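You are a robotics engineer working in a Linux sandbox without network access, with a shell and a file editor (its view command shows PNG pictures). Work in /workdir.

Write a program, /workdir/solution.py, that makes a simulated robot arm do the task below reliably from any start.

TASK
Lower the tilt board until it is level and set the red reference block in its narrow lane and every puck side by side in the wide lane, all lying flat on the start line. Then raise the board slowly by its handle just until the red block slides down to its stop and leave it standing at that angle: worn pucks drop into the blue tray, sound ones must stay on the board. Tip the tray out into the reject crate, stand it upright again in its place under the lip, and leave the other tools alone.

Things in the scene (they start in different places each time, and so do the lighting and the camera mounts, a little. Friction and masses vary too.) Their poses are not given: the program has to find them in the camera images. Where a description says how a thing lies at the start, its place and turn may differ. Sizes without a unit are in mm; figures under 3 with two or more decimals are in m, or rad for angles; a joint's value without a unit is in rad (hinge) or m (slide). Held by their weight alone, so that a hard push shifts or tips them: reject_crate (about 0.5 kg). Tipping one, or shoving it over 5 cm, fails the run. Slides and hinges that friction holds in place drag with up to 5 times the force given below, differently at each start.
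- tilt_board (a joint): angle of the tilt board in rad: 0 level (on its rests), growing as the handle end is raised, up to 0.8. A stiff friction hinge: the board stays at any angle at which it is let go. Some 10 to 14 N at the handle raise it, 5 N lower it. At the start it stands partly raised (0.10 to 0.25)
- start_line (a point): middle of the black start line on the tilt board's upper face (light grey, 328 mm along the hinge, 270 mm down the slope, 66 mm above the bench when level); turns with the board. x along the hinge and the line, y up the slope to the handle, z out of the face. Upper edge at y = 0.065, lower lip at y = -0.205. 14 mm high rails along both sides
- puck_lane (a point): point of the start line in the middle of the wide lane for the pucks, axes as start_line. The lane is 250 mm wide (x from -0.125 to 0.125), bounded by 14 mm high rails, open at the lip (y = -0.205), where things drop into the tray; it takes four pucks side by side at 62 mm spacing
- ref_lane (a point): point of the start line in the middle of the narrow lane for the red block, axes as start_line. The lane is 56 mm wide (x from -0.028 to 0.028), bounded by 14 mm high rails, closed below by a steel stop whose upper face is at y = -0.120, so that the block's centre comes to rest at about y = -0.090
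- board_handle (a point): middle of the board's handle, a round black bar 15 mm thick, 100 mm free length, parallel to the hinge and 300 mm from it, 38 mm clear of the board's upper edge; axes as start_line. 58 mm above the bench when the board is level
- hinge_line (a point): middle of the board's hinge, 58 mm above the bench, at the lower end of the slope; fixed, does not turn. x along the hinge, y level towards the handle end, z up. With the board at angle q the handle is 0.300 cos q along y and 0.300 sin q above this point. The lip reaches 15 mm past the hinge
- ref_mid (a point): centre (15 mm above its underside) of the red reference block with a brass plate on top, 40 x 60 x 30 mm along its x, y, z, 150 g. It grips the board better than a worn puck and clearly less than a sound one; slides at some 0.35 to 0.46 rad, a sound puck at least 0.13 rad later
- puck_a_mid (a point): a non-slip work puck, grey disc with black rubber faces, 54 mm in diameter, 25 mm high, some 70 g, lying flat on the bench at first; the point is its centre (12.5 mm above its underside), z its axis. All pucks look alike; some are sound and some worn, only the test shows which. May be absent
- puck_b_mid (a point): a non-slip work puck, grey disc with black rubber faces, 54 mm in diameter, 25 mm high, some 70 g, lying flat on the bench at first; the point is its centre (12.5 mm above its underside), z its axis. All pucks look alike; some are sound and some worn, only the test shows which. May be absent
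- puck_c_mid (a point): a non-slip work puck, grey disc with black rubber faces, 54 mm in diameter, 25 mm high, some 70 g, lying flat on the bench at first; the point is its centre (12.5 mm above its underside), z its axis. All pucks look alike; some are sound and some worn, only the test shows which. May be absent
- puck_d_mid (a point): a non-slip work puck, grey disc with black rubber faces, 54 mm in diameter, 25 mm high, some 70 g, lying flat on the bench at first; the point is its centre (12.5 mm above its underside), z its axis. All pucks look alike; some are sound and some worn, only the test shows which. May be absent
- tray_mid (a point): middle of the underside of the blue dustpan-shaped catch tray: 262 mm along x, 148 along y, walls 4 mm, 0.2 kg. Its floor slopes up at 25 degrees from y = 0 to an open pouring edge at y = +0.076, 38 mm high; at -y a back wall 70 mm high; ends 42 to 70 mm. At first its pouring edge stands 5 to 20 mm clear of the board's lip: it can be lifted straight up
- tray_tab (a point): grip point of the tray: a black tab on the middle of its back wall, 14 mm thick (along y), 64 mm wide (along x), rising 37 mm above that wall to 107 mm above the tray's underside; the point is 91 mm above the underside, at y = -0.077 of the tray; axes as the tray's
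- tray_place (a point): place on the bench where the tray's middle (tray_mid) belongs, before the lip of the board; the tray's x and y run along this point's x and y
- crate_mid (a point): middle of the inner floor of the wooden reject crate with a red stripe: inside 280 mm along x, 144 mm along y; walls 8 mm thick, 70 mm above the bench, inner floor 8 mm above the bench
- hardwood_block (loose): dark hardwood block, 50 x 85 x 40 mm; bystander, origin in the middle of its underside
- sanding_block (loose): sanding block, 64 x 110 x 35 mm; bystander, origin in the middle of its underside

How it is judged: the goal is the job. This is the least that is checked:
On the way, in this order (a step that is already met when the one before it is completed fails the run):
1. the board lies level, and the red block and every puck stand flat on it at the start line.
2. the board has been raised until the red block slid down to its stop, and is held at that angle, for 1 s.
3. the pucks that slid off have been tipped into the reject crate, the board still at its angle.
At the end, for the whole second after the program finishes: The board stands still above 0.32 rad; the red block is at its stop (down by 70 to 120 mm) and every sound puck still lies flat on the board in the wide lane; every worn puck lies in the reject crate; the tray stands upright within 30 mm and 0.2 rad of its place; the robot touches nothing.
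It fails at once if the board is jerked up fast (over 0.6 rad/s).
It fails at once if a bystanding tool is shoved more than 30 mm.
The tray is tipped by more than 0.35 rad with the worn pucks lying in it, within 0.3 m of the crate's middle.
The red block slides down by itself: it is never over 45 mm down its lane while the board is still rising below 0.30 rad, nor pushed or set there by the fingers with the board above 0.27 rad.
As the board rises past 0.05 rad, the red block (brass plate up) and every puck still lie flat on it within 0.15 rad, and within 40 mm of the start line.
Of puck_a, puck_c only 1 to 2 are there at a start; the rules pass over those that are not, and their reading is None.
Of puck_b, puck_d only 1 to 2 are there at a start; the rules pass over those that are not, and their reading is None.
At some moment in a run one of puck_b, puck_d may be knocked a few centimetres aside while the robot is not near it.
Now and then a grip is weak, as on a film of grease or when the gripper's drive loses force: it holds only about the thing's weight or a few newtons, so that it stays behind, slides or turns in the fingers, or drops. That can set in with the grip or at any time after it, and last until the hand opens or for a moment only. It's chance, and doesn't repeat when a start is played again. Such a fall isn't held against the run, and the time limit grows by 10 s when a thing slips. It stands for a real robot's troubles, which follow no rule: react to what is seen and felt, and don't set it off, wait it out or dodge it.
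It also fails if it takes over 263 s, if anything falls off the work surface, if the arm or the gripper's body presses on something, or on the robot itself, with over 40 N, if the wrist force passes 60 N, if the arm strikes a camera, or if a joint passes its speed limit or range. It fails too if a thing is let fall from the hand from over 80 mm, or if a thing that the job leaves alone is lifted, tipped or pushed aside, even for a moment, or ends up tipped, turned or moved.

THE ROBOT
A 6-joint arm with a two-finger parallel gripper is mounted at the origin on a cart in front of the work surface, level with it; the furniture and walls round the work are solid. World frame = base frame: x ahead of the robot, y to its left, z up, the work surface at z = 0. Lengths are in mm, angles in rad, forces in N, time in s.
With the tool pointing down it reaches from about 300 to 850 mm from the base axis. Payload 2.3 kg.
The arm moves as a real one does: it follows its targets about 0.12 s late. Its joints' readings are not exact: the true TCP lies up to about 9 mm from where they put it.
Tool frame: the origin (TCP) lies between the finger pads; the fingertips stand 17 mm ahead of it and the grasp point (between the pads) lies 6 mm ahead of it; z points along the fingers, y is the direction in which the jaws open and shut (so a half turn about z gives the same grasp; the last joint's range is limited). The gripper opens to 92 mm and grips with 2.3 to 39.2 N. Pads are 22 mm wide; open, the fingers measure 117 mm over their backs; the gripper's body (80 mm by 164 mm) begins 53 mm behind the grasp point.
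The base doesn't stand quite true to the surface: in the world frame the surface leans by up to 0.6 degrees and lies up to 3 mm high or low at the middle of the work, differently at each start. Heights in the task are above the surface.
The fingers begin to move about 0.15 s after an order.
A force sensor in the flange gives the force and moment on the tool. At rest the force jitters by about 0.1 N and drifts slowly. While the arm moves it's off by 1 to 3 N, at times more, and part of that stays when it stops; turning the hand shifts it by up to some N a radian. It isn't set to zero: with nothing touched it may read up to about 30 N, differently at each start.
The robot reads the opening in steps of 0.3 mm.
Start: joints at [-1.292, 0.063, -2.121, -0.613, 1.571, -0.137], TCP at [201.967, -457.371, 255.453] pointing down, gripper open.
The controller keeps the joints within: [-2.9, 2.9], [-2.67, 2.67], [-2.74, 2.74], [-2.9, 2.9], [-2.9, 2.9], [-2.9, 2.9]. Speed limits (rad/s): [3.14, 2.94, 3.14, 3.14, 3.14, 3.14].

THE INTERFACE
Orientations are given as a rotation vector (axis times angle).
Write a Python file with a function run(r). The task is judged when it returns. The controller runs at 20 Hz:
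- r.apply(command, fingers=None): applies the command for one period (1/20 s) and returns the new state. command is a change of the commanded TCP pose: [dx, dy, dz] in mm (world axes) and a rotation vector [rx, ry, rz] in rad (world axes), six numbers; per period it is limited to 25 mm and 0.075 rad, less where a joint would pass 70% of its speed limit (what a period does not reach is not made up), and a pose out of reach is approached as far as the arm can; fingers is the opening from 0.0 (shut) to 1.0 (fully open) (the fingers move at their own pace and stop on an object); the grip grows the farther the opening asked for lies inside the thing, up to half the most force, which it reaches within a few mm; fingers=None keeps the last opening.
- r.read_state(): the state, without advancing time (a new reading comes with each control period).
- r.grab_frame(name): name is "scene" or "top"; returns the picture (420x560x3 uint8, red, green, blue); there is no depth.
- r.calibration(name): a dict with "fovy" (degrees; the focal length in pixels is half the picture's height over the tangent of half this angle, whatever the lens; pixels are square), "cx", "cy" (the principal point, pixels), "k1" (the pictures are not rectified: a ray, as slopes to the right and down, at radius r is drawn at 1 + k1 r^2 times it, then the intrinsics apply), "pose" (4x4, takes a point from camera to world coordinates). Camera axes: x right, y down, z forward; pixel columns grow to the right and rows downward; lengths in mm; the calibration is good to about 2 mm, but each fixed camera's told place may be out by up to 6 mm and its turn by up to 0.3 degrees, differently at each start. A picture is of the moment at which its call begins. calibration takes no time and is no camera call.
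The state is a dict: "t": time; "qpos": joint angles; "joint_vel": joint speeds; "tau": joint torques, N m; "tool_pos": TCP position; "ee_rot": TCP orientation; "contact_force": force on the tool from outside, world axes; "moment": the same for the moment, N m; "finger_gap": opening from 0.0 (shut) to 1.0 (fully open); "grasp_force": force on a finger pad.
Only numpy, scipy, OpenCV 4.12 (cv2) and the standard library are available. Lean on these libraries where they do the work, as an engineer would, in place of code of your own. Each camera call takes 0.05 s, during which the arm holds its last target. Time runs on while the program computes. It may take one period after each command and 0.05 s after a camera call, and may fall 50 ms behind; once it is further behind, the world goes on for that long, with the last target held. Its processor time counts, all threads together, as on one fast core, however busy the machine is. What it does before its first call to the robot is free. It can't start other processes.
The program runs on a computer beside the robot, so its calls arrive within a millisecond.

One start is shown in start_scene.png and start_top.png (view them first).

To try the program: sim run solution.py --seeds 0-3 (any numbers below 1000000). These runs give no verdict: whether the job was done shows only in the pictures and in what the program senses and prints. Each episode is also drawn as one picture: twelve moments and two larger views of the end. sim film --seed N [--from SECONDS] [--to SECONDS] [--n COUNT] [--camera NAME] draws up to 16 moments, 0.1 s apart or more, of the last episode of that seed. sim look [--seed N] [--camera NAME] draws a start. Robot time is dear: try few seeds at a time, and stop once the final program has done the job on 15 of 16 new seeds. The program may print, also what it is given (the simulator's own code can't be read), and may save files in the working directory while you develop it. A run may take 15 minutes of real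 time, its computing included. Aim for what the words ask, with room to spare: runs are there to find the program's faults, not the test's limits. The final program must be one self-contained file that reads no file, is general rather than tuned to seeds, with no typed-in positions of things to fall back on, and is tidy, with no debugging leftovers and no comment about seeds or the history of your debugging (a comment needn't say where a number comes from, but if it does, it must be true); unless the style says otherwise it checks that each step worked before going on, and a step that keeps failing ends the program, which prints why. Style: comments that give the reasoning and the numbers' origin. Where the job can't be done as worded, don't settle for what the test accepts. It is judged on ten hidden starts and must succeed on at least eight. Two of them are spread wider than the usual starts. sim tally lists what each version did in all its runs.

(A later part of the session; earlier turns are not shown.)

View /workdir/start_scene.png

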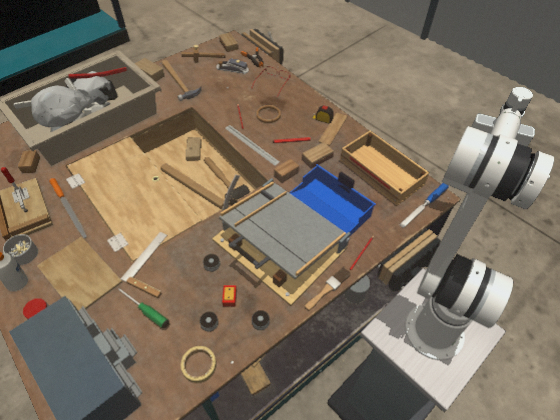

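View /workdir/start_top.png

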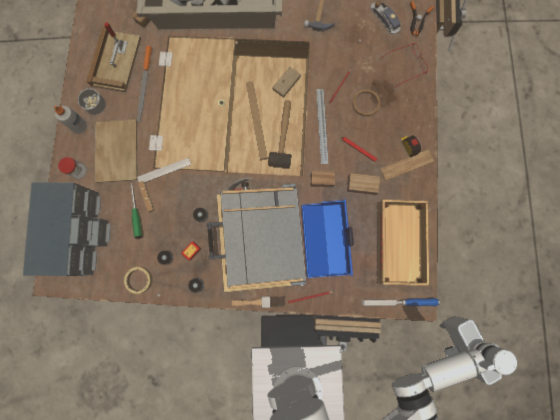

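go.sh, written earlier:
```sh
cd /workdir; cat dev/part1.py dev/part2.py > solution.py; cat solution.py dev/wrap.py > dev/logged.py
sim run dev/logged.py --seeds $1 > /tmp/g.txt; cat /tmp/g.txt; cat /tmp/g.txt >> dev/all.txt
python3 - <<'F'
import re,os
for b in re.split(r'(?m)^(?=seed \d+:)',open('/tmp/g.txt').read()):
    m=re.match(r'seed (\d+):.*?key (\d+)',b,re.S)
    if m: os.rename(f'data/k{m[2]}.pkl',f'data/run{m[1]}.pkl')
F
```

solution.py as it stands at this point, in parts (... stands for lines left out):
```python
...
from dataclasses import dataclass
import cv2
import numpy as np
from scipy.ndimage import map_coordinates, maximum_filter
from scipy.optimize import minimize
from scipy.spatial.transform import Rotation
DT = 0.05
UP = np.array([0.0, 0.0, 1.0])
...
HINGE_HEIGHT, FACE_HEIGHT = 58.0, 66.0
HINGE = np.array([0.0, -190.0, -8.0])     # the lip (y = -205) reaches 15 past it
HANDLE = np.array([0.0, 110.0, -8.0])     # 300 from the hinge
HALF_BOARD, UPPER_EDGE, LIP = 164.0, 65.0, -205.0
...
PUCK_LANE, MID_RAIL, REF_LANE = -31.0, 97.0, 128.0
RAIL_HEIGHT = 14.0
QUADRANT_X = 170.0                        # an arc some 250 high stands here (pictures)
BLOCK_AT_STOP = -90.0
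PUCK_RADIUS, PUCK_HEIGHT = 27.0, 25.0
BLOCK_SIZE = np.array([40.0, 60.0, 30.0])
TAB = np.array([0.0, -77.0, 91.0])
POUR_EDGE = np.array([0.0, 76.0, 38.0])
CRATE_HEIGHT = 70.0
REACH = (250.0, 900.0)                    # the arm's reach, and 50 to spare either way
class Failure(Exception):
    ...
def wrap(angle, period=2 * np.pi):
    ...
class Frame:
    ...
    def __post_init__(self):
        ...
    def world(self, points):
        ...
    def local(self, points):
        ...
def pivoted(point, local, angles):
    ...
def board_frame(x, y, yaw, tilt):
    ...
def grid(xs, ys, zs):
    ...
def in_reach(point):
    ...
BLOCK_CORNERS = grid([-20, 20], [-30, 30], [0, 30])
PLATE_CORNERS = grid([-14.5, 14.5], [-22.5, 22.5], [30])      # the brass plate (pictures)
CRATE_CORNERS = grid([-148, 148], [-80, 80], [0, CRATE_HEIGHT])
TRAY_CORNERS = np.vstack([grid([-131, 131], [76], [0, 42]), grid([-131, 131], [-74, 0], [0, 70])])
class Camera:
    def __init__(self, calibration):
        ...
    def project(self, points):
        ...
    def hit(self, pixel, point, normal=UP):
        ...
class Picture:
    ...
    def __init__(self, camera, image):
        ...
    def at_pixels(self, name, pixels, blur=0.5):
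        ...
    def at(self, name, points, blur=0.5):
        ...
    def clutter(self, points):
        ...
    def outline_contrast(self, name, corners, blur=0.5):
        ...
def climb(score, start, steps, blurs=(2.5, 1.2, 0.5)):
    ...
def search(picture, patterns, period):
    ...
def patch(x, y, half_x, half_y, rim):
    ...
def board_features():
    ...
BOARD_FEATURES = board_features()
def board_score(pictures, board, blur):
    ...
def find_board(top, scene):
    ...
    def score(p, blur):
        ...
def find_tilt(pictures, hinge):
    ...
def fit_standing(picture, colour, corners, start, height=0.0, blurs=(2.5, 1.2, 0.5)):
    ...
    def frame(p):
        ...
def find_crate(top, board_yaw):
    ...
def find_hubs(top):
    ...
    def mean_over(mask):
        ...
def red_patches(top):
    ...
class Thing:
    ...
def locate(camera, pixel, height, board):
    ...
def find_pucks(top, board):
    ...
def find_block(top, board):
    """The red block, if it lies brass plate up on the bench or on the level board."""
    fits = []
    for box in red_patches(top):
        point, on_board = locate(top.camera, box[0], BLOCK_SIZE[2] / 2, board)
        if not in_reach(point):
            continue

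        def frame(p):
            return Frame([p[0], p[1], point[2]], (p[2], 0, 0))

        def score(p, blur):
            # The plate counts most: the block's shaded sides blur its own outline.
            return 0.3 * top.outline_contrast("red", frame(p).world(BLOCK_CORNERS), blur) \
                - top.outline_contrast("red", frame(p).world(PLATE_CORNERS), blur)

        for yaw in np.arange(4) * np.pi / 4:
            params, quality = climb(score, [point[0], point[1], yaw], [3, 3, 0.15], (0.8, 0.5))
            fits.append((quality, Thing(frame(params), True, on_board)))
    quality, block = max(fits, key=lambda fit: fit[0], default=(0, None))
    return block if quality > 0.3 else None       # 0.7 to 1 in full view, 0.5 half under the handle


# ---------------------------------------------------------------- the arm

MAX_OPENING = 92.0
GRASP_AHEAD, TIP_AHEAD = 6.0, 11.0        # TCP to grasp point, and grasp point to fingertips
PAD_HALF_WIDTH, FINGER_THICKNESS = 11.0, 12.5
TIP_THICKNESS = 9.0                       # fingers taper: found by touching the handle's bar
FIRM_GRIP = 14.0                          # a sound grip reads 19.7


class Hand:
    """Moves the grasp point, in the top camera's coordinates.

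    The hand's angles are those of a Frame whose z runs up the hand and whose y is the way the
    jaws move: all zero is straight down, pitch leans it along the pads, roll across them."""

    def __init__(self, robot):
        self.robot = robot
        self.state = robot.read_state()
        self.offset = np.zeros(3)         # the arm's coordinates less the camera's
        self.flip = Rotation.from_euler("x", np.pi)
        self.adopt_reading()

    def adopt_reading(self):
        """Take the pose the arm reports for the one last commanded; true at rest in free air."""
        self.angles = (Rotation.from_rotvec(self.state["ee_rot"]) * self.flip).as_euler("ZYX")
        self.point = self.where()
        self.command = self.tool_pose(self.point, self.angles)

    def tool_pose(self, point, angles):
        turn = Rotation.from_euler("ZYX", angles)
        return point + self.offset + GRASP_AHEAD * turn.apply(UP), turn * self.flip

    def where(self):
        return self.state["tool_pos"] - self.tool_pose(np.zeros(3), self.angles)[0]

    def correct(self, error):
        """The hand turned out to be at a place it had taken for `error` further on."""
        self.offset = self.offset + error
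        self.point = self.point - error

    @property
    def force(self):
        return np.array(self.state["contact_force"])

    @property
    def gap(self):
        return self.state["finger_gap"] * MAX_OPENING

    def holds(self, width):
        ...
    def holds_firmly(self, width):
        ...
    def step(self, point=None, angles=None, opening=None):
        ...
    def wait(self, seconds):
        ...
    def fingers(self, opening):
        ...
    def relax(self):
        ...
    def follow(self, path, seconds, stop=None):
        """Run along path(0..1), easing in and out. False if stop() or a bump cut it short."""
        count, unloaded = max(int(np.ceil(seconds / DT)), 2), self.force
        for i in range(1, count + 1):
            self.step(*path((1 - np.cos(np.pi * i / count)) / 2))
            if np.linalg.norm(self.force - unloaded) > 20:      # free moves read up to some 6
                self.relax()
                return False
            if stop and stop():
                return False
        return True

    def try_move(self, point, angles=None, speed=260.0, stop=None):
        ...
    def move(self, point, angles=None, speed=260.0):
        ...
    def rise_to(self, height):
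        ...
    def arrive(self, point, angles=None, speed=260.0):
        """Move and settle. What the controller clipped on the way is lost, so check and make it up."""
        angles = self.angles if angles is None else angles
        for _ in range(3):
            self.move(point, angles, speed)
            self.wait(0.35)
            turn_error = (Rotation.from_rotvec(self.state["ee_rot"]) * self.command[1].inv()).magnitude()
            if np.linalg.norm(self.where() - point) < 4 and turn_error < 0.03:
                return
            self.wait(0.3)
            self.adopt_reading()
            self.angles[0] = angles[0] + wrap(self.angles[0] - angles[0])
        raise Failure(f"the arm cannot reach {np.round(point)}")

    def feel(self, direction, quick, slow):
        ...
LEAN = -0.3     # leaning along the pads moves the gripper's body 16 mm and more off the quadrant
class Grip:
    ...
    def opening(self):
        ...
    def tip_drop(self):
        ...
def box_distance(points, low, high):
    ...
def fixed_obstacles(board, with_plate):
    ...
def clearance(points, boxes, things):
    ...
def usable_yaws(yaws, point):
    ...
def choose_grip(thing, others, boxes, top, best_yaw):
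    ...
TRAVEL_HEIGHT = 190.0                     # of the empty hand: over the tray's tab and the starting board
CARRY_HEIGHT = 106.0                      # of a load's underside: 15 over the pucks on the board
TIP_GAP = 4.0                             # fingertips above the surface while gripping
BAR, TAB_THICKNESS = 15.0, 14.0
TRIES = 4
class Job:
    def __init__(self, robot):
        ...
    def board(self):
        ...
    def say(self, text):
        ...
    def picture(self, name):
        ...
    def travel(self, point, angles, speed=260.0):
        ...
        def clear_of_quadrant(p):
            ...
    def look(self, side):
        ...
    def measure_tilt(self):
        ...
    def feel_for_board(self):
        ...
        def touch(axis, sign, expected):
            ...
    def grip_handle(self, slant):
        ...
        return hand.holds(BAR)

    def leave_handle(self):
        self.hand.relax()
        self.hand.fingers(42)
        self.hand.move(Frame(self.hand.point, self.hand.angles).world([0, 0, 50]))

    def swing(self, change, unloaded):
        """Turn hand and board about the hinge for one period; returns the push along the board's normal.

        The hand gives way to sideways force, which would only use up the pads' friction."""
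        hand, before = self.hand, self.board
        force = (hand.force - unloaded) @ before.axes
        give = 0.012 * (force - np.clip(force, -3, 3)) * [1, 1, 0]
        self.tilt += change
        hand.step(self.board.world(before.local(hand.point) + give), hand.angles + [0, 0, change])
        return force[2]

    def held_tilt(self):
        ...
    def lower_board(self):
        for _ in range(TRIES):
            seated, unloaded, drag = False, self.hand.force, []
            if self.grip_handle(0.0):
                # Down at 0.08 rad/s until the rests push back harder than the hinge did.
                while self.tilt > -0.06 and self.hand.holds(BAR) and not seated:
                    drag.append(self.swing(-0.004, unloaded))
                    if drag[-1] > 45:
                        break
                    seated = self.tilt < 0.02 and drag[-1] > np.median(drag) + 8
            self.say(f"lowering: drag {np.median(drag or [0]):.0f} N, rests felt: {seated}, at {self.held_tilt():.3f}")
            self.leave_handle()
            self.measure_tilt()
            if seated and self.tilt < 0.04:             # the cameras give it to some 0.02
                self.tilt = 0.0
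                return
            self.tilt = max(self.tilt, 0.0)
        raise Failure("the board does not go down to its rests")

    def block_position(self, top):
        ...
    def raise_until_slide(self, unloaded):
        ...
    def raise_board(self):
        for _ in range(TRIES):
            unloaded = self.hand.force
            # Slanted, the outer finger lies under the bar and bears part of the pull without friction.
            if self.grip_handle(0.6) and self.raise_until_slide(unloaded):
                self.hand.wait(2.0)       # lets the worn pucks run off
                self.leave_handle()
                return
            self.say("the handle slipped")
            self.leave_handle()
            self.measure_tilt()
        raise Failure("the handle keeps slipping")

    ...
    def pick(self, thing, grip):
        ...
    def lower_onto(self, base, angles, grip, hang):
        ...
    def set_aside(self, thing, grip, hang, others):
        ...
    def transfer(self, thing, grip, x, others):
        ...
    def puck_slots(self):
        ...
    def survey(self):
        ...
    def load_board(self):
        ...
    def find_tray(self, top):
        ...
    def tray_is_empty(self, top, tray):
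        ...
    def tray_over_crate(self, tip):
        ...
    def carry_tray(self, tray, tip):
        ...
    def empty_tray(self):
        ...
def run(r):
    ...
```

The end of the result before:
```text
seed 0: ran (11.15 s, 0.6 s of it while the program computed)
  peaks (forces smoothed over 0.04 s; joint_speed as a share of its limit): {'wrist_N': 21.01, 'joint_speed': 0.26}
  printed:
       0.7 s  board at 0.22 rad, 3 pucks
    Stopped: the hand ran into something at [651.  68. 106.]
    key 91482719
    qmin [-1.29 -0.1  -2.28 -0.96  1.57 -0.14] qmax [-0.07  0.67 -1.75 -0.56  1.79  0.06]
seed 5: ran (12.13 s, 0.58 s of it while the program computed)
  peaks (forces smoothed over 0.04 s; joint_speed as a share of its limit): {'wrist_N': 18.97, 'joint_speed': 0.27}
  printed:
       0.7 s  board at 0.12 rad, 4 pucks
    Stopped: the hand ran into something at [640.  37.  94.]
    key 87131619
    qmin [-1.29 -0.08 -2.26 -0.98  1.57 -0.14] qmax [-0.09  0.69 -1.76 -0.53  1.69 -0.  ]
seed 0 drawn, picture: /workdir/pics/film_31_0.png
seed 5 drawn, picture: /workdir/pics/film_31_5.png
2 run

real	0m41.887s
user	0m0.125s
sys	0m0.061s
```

```bash
cd /workdir; python3 - <<'E'
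s=open('dev/part2.py').read()
s=s.replace('''        count, unloaded = max(int(np.ceil(seconds / DT)), 2), self.force
''','''        count = max(int(np.ceil(seconds / DT)), 2)
        limit = max(20, self.load + 12)   # free moves read up to some 6; a move may begin in contact
''').replace('''            if np.linalg.norm(self.force - unloaded) > 20:      # free moves read up to some 6
''','''            if self.load > limit:
''').replace('''    @property
    def gap(self):''','''    @property
    def load(self):
        return np.linalg.norm(self.force - self.unloaded)

    @property
    def gap(self):''').replace('''        self.flip = Rotation''','''        self.unloaded = self.force        # the sensor's zero, taken anew after each move in free air
        self.flip = Rotation''').replace('''turn_error < 0.03:
''','''turn_error < 0.03:
                self.unloaded = self.force
''')
s=s.replace("def swing(self, change, unloaded)","def swing(self, change)").replace("(hand.force - unloaded) @ before","(hand.force - hand.unloaded) @ before").replace("seated, unloaded, drag = False, self.hand.force, []","seated, drag = False, []").replace(", unloaded)",")").replace("            unloaded = self.hand.force\n","").replace("raise_until_slide(unloaded)","raise_until_slide()")
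open('dev/part2.py','w').write(s)
E
grep -n unloaded dev/part2.py; time bash dev/go.sh 0,5
```

```text
22:        self.unloaded = self.force        # the sensor's zero, taken anew after each move in free air
50:        return np.linalg.norm(self.force - self.unloaded)
127:                self.unloaded = self.force
139:        start, unloaded, done = self.point, self.force, 0.0
143:            if (unloaded - self.force) @ direction > 4:
351:        force = (hand.force - hand.unloaded) @ before.axes
seed 0: ran (89.96 s, 2.06 s of it while the program computed)
  peaks (forces smoothed over 0.04 s; joint_speed as a share of its limit): {'wrist_N': 29.02, 'joint_speed': 0.32}
  printed:
       0.6 s  board at 0.22 rad, 3 pucks
      14.8 s  arm less camera: [-1.3 -0.3  9.8] mm
      21.1 s  lowering: drag 6 N, rests felt: True, at -0.000
      25.3 s  seen [-25.1 159.7] [-35.9 263.6] [-122.7  212.1] [-227.8  204.2] yaw -0.900
      25.6 s  moving a puck to x = -31.0 Grip(angles=(np.float64(-0.11663778178574546), 0, 0.0), width=54.0, clearance=np.float64(22.818281427681228), merit=np.float64(12.0))
      38.8 s  seen [-25.1 159.7] [-33.1  -1. ] [-122.7  212. ] [-227.8  204.2] yaw -0.900
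      39.0 s  moving a puck to x = -107.0 Grip(angles=(np.float64(-0.11663778178574535), 0, 0.0), width=54.0, clearance=np.float64(23.001159867843214), merit=np.float64(12.0))
      52.0 s  seen [-25.1 159.7] [-57.4  -0. ] [-129.6   -1.1] [-227.8  204.2] yaw -0.900
      52.2 s  moving a puck to x = -31.0 Grip(angles=(np.float64(-0.11663778178574535), 0, 0.0), width=54.0, clearance=np.float64(15.516254826784127), merit=np.float64(12.0))
      63.3 s  seen [-25.1 159.7] [-30.5  -1.1] [-129.6   -1.1] [-227.8  204.2] yaw -0.901
      63.5 s  moving a puck to x = -107.0 Grip(angles=(np.float64(-0.1166377817857458), 0, 0.0), width=54.0, clearance=np.float64(15.424596315063098), merit=np.float64(12.0))
      74.8 s  seen [-25.1 159.7] [-30.5  -1.1] [-106.2   -1. ] [-227.8  204.2] yaw -0.899
      74.9 s  moving a puck to x = 45.0 Grip(angles=(np.float64(-0.11663778178574558), 0, 0.0), width=54.0, clearance=np.float64(61.9193916036892), merit=np.float64(12.0))
      88.7 s  seen [-25.1 159.7] [44.7 -0.8] [-30.5  -1.1] [-106.2   -1. ] yaw -0.899
    Stopped: there is no room for the fingers beside what is left
    key 91482719
    qmin [-1.29 -0.1  -2.38 -1.34  1.55 -0.21] qmax [ 0.68  0.97 -1.43 -0.52  1.79  0.8 ]
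seed 5: stopped at 139.84 s: the program stopped with an error, or used up its computing time (139.84 s, 3.19 s of it while the program computed)
  peaks (forces smoothed over 0.04 s; joint_speed as a share of its limit): {'wrist_N': 28.8, 'joint_speed': 0.38}
  printed:
    Traceback (most recent call last):
      File "/workdir/dev/logged.py", line 986, in run
        pickle.dump((p.log,p.pics,{n:r.calibration(n) for n in('top','scene')}),open('/workdir/data/k%d.pkl'%k,'wb'))
        ~~~~~~~~~~~^^^^^^^^^^^^^^^^^^^^^^^^^^^^^^^^^^^^^^^^^^^^^^^^^^^^^^^^^^^^^^^^^^^^^^^^^^^^^^^^^^^^^^^^^^^^^^^^^^
    OSError: [Errno 27] File too large
       1.2 s  board at 0.12 rad, 4 pucks
      16.5 s  arm less camera: [4.9 0.8 5.1] mm
      21.4 s  lowering: drag 6 N, rests felt: True, at 0.006
      25.6 s  seen [-26.7 328.9] [ -2.1 173.5] [-106.5  217.9] [-118.5  338.4] [-214.5  225.4] yaw -0.514
      25.9 s  moving the block to x = 128.0 Grip(angles=(np.float64(-0.575696754898688), -0.3, 0.0), width=np.float64(60.0), clearance=np.float64(27.864361586332073), merit=np.float64(11.640136883384963))
      36.9 s  it touched 7 mm too high: on a rail, or shifted in the fingers
      43.0 s  seen [-34.1  -9.7] [ -2.1 173.5] [-106.5  217.9] [-118.5  338.4] [-214.5  225.4] yaw 0.041
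      43.3 s  moving the block to x = 128.0 Grip(angles=(np.float64(-0.02076194814359464), -0.3, 0.0), width=np.float64(60.0), clearance=np.float64(22.270871891630836), merit=np.float64(11.97140875188647))
      55.5 s  seen [127.2  -1.1] [ -2.1 173.5] [-86.9 180.8] [-118.5  338.4] [-214.5  225.4] yaw 0.009
      55.9 s  moving a puck to x = -122.2 Grip(angles=(np.float64(-0.06160658830577981), 0, 0.0), width=54.0, clearance=np.float64(53.76977495746276), merit=np.float64(12.0))
      69.5 s  seen [127.3  -1. ] [ -2.1 173.5] [-86.9 180.8] [-124.6    0. ] [-214.5  225.4] yaw 0.014
      69.8 s  moving a puck to x = -61.4 Grip(angles=(np.float64(-0.06160658830577981), 0, 0.0), width=54.0, clearance=np.float64(72.14309106680132), merit=np.float64(12.0))
      82.9 s  seen [127.2  -1.1] [ -2.1 173.5] [-63.6  -0.1] [-86.9 180.8] [-124.6    0. ] yaw 0.010
      83.0 s  moving a puck to x = -0.6 Grip(angles=(np.float64(-0.5852053639040795), 0, 0.0), width=54.0, clearance=np.float64(11.99925891308032), merit=np.float64(11.63273977016151))
      95.8 s  seen [127.2  -1.1] [ -2.1 173.5] [-1.8 -0.2] [-63.6  -0.1] [-124.6    0. ] yaw 0.009
      95.9 s  moving a puck to x = 60.2 Grip(angles=(np.float64(1.5091897384891166), 0, 0.0), width=54.0, clearance=np.float64(13.501361484614307), merit=np.float64(10.900442571243573))
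     110.3 s  seen [127.2  -1.1] [62.5 -0.4] [-1.8 -0.2] [-63.5  -0.1] [-1.246e+02  1.000e-01] yaw 0.008
    Stopped: the red block does not slide
    key 87131619
    qmin [-1.29 -0.08 -2.41 -1.79  1.05 -1.14] qmax [ 0.68  1.03 -1.5  -0.35  1.69  1.23]
seed 0 drawn, picture: /workdir/pics/film_33_0.png
seed 5 drawn, picture: /workdir/pics/film_33_5.png
2 run

real	7m14.819s
user	0m0.089s
sys	0m0.054s
```

View /workdir/pics/film_33_5.png

```bash
cd /workdir; time sim film --seed 0 --from 44 --to 52 --n 16 --camera top; ulimit -a | grep file; ls -la data/run*
```

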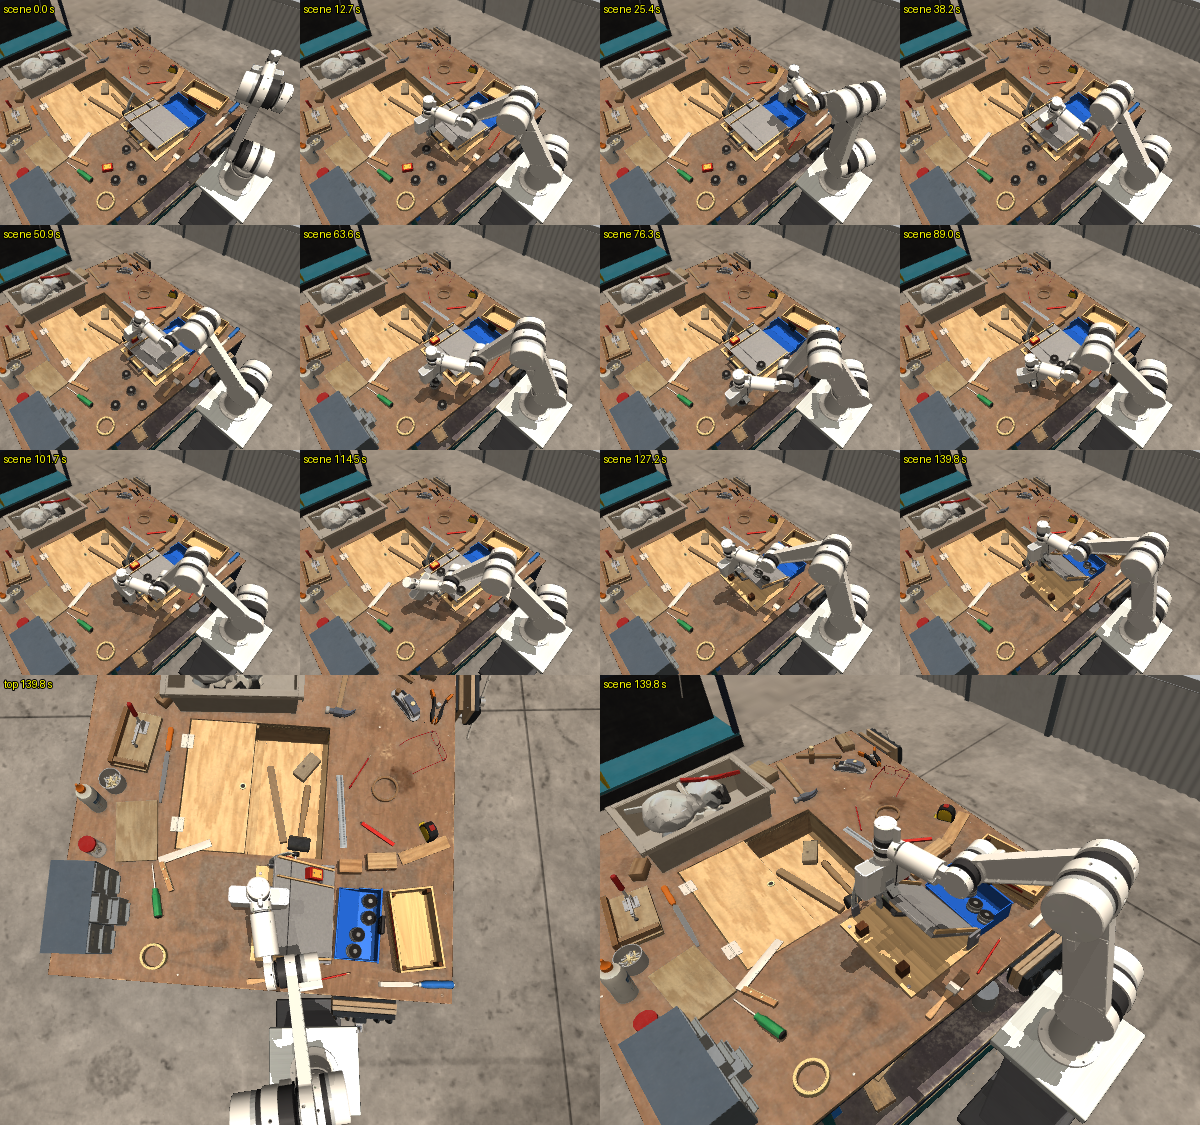

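```text
picture: /workdir/pics/part_0_0.png
core file size              (blocks, -c) 0
file size                   (blocks, -f) unlimited
open files                          (-n) 20000
file locks                          (-x) unlimited
-rw-r--r-- 1 agent agent  7920225 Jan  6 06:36 data/run0.pkl
-rw-r--r-- 1 agent agent 67108864 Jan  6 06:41 data/run5.pkl

real	0m10.103s
user	0m0.055s
sys	0m0.008s
```

View /workdir/pics/part_0_0.png

```bash
cd /workdir; sim film --seed 5 --from 117 --to 128 --n 12 --camera top
```

View /workdir/pics/part_5_0.png

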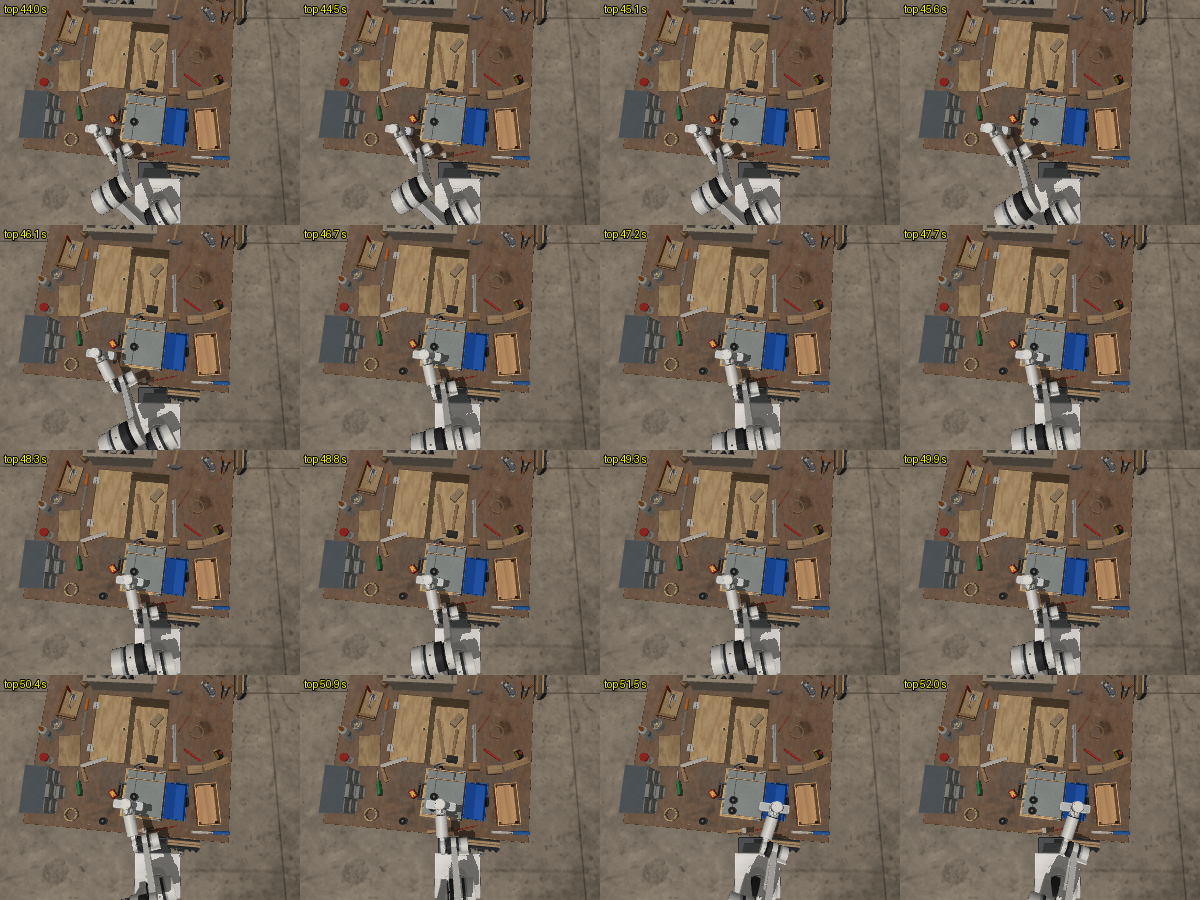

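```text
picture: /workdir/pics/part_1_5.png
```

```text
The path /workdir/pics/part_5_0.png does not exist. Please provide a valid path.
```

View /workdir/pics/part_1_5.png

```bash
cd /workdir; python3 - <<'E'
import pickle,cv2,numpy as np
L,P,cal=pickle.load(open('data/run0.pkl','rb'))
ims=[cv2.resize(p[2][160:310,150:350,::-1],None,fx=3,fy=3,interpolation=cv2.INTER_CUBIC) for p in P if p[1]=='top'][2:8]
cv2.imwrite('/tmp/a.png',np.vstack([np.hstack(ims[:3]),np.hstack(ims[3:])]))
np.set_printoptions(precision=1,suppress=True,linewidth=200)
for s in L:
    if 42<s['t']<52 and round(s['t']*20)%3==0: print(round(s['t'],2),s['tool_pos'],s['contact_force'],round(s['finger_gap']*92,1),round(s['grasp_force'],1))
E
```

View /tmp/a.png

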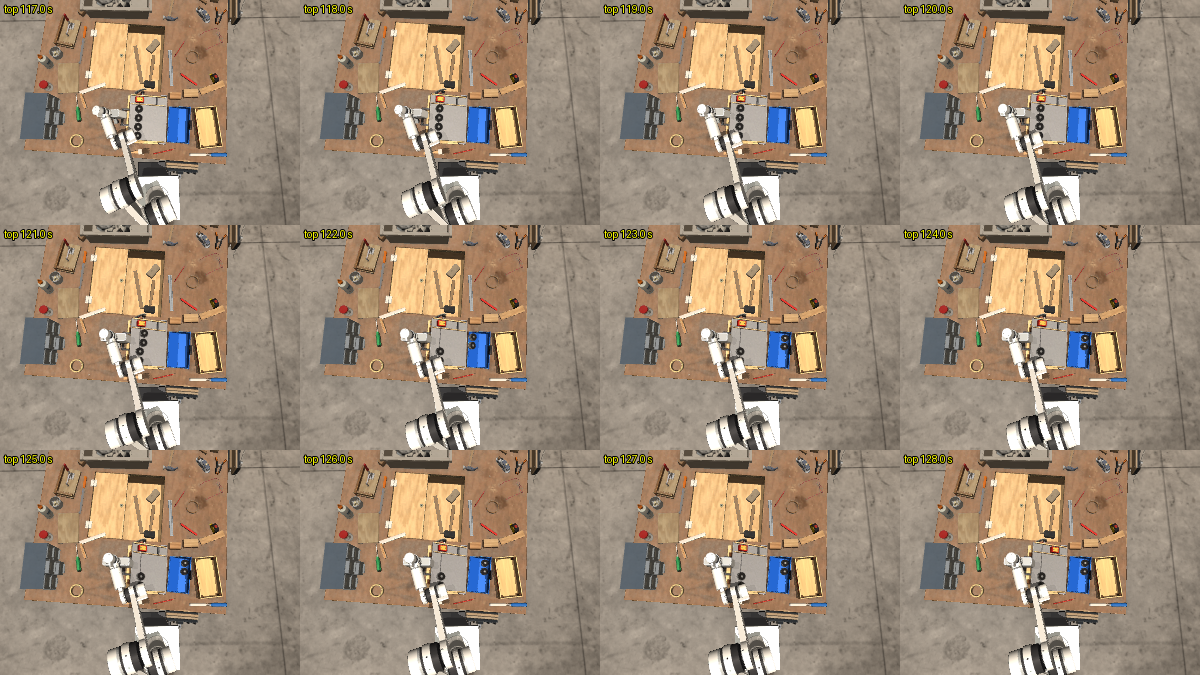

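```text
42.13 [480.9 389.3  68.4] [ -1.3   6.5 -15.7] 73.9 0.0
42.28 [482.1 390.1  72. ] [ -1.5   6.9 -15.5] 73.9 0.0
42.43 [482.3 390.   70.7] [ -1.2   6.9 -15. ] 73.9 0.0
42.58 [481.6 389.4  64.1] [ -1.6   6.8 -15.1] 73.9 0.0
42.73 [481.1 389.1  58.5] [ -1.2   7.3 -15.2] 73.9 0.0
42.88 [481. 389.  54.] [ -1.2   7.6 -15.3] 73.9 0.0
43.03 [481.1 389.1  49.7] [ -1.5   7.5 -14.7] 73.9 0.0
43.18 [481.3 389.3  45.4] [ -1.4   7.8 -15.4] 73.9 0.0
43.33 [481.4 389.3  40.9] [ -1.3   7.5 -14.8] 73.9 0.0
43.48 [481.3 389.2  36.5] [ -1.4   7.5 -15.2] 73.9 0.0
43.63 [481.3 389.2  34.6] [ -1.7   7.  -15.2] 73.9 0.0
43.78 [481.6 389.4  33.8] [ -1.7   7.4 -14.8] 73.9 0.0
43.93 [481.5 389.4  32. ] [ -1.    6.7 -15.6] 73.9 0.0
44.08 [481.4 389.3  30.4] [ -1.5   6.6 -15.3] 73.9 0.0
44.23 [481.4 389.3  28.9] [ -1.4   7.  -15.4] 73.9 0.0
44.38 [481.7 389.5  28.7] [ -3.8   6.  -14. ] 73.9 1.0
44.53 [481.9 389.5  31.2] [ -1.2   7.7 -15.3] 73.9 0.0
44.68 [482.6 389.9  34.4] [ -1.7   7.3 -15.1] 71.3 0.0
44.83 [482.  389.5  33.8] [ -1.2   5.5 -13.6] 53.9 20.4
44.98 [481.9 389.5  33.8] [ -1.1   7.4 -14. ] 53.6 19.6
45.13 [481.9 389.5  33.8] [ -0.9   7.3 -13.4] 53.6 19.6
45.28 [479.6 388.   36.6] [ -2.    7.7 -17.5] 53.6 19.6
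45.43 [479.1 387.7  65.6] [ -1.7   6.1 -17.4] 53.6 19.6
45.58 [480.1 388.4 108.3] [ -1.3   5.9 -16.3] 53.6 19.6
45.73 [481.9 389.5 137.8] [ -1.7   7.5 -15. ] 53.6 19.6
45.88 [481.3 385.4 138.8] [ -1.6   7.3 -16. ] 53.6 19.6
46.03 [478.9 363.5 133.9] [ -0.5   7.1 -16.6] 53.6 19.6
46.18 [477.4 328.2 134.8] [ -1.2   7.4 -16. ] 53.6 19.6
46.33 [475.4 284.6 135.2] [ -1.3   7.  -18.3] 53.6 19.6
46.48 [473.2 240.6 135.3] [ -1.1   9.  -16.6] 53.6 19.6
46.63 [471.4 204.1 135.5] [ -0.7   7.1 -16.3] 53.6 19.6
46.78 [470.7 181.9 135.9] [ -1.4   7.2 -16.1] 53.6 19.6
46.93 [471.8 177.  137.4] [ -1.4   7.6 -15.9] 53.6 19.6
47.08 [471.9 177.  137.5] [ -1.8   7.7 -16.2] 53.6 19.6
47.23 [472.4 177.1 138.1] [ -1.5   7.9 -16. ] 53.6 19.6
47.38 [473.3 177.3 135.7] [ -1.1   7.7 -15.8] 53.6 19.6
47.53 [472.2 177.1 129.4] [ -1.1   6.7 -16.8] 53.6 19.6
47.68 [472.2 177.1 124.9] [ -1.8   7.2 -15.1] 53.6 19.6
47.83 [472.3 177.1 120.7] [ -1.    7.7 -15.8] 53.6 19.6
47.98 [472.3 177.1 116.1] [ -0.7   7.4 -16.4] 53.6 19.6
48.13 [472.3 177.1 111.6] [ -2.1   6.7 -15.7] 53.6 19.6
48.28 [472.3 177.  107.1] [ -1.7   7.2 -15.9] 53.6 19.6
48.43 [472.1 176.8 104. ] [ -1.    7.1 -16.2] 53.6 19.6
48.58 [472.5 176.9 103.4] [ -1.3   7.2 -15.6] 53.6 19.6
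48.73 [472.5 176.9 101.8] [ -1.    7.4 -15.8] 53.6 19.6
48.88 [472.3 176.9 100.1] [ -1.3   7.4 -15.8] 53.6 19.6
49.03 [472.3 176.9  98.5] [ -1.    7.4 -15.5] 53.6 19.6
49.18 [472.7 177.   97.5] [-3.8  7.  -8.7] 53.6 19.6
49.33 [472.7 176.8  97.5] [ -0.6   8.  -13.8] 53.6 19.6
49.48 [472.3 176.5  98. ] [ -1.2   7.3 -15.1] 61.9 0.0
49.63 [472.3 176.5  98. ] [ -1.2   7.1 -15.7] 73.3 0.0
49.78 [472.7 176.6  98.3] [ -1.3   7.3 -15.3] 73.9 0.0
49.93 [472.5 176.5  98.5] [ -1.    7.  -15.6] 73.9 0.0
50.08 [470.2 176.  109.3] [ -0.2   7.2 -16.2] 73.9 0.0
50.23 [471.5 176.3 147.4] [ -1.3   8.4 -15.3] 73.9 0.0
50.38 [474.1 176.9 190.8] [ -0.7   7.1 -15.2] 73.9 0.0
50.53 [475.3 176.8 211.1] [ -1.7   7.9 -15.3] 73.9 0.0
50.68 [472.7 163.9 205.7] [ -1.8   9.6 -15.3] 73.9 0.0
50.83 [469.1 128.8 202.4] [ -2.8   9.1 -14.7] 73.9 0.0
50.98 [466.6  78.  203.6] [ -2.1   8.8 -16.5] 73.9 0.0
51.13 [463.4  20.8 203.9] [ -1.7   7.2 -16.1] 73.9 0.0
51.28 [460.4 -31.4 203.9] [ -1.1   7.1 -14.4] 73.9 0.0
51.43 [457.4 -68.1 203.4] [ -1.1   7.3 -15.7] 73.9 0.0
51.58 [457.3 -82.7 203.9] [ -0.9   7.  -15.4] 73.9 0.0
51.73 [458.  -83.2 204.7] [ -1.2   6.9 -15.8] 73.9 0.0
```

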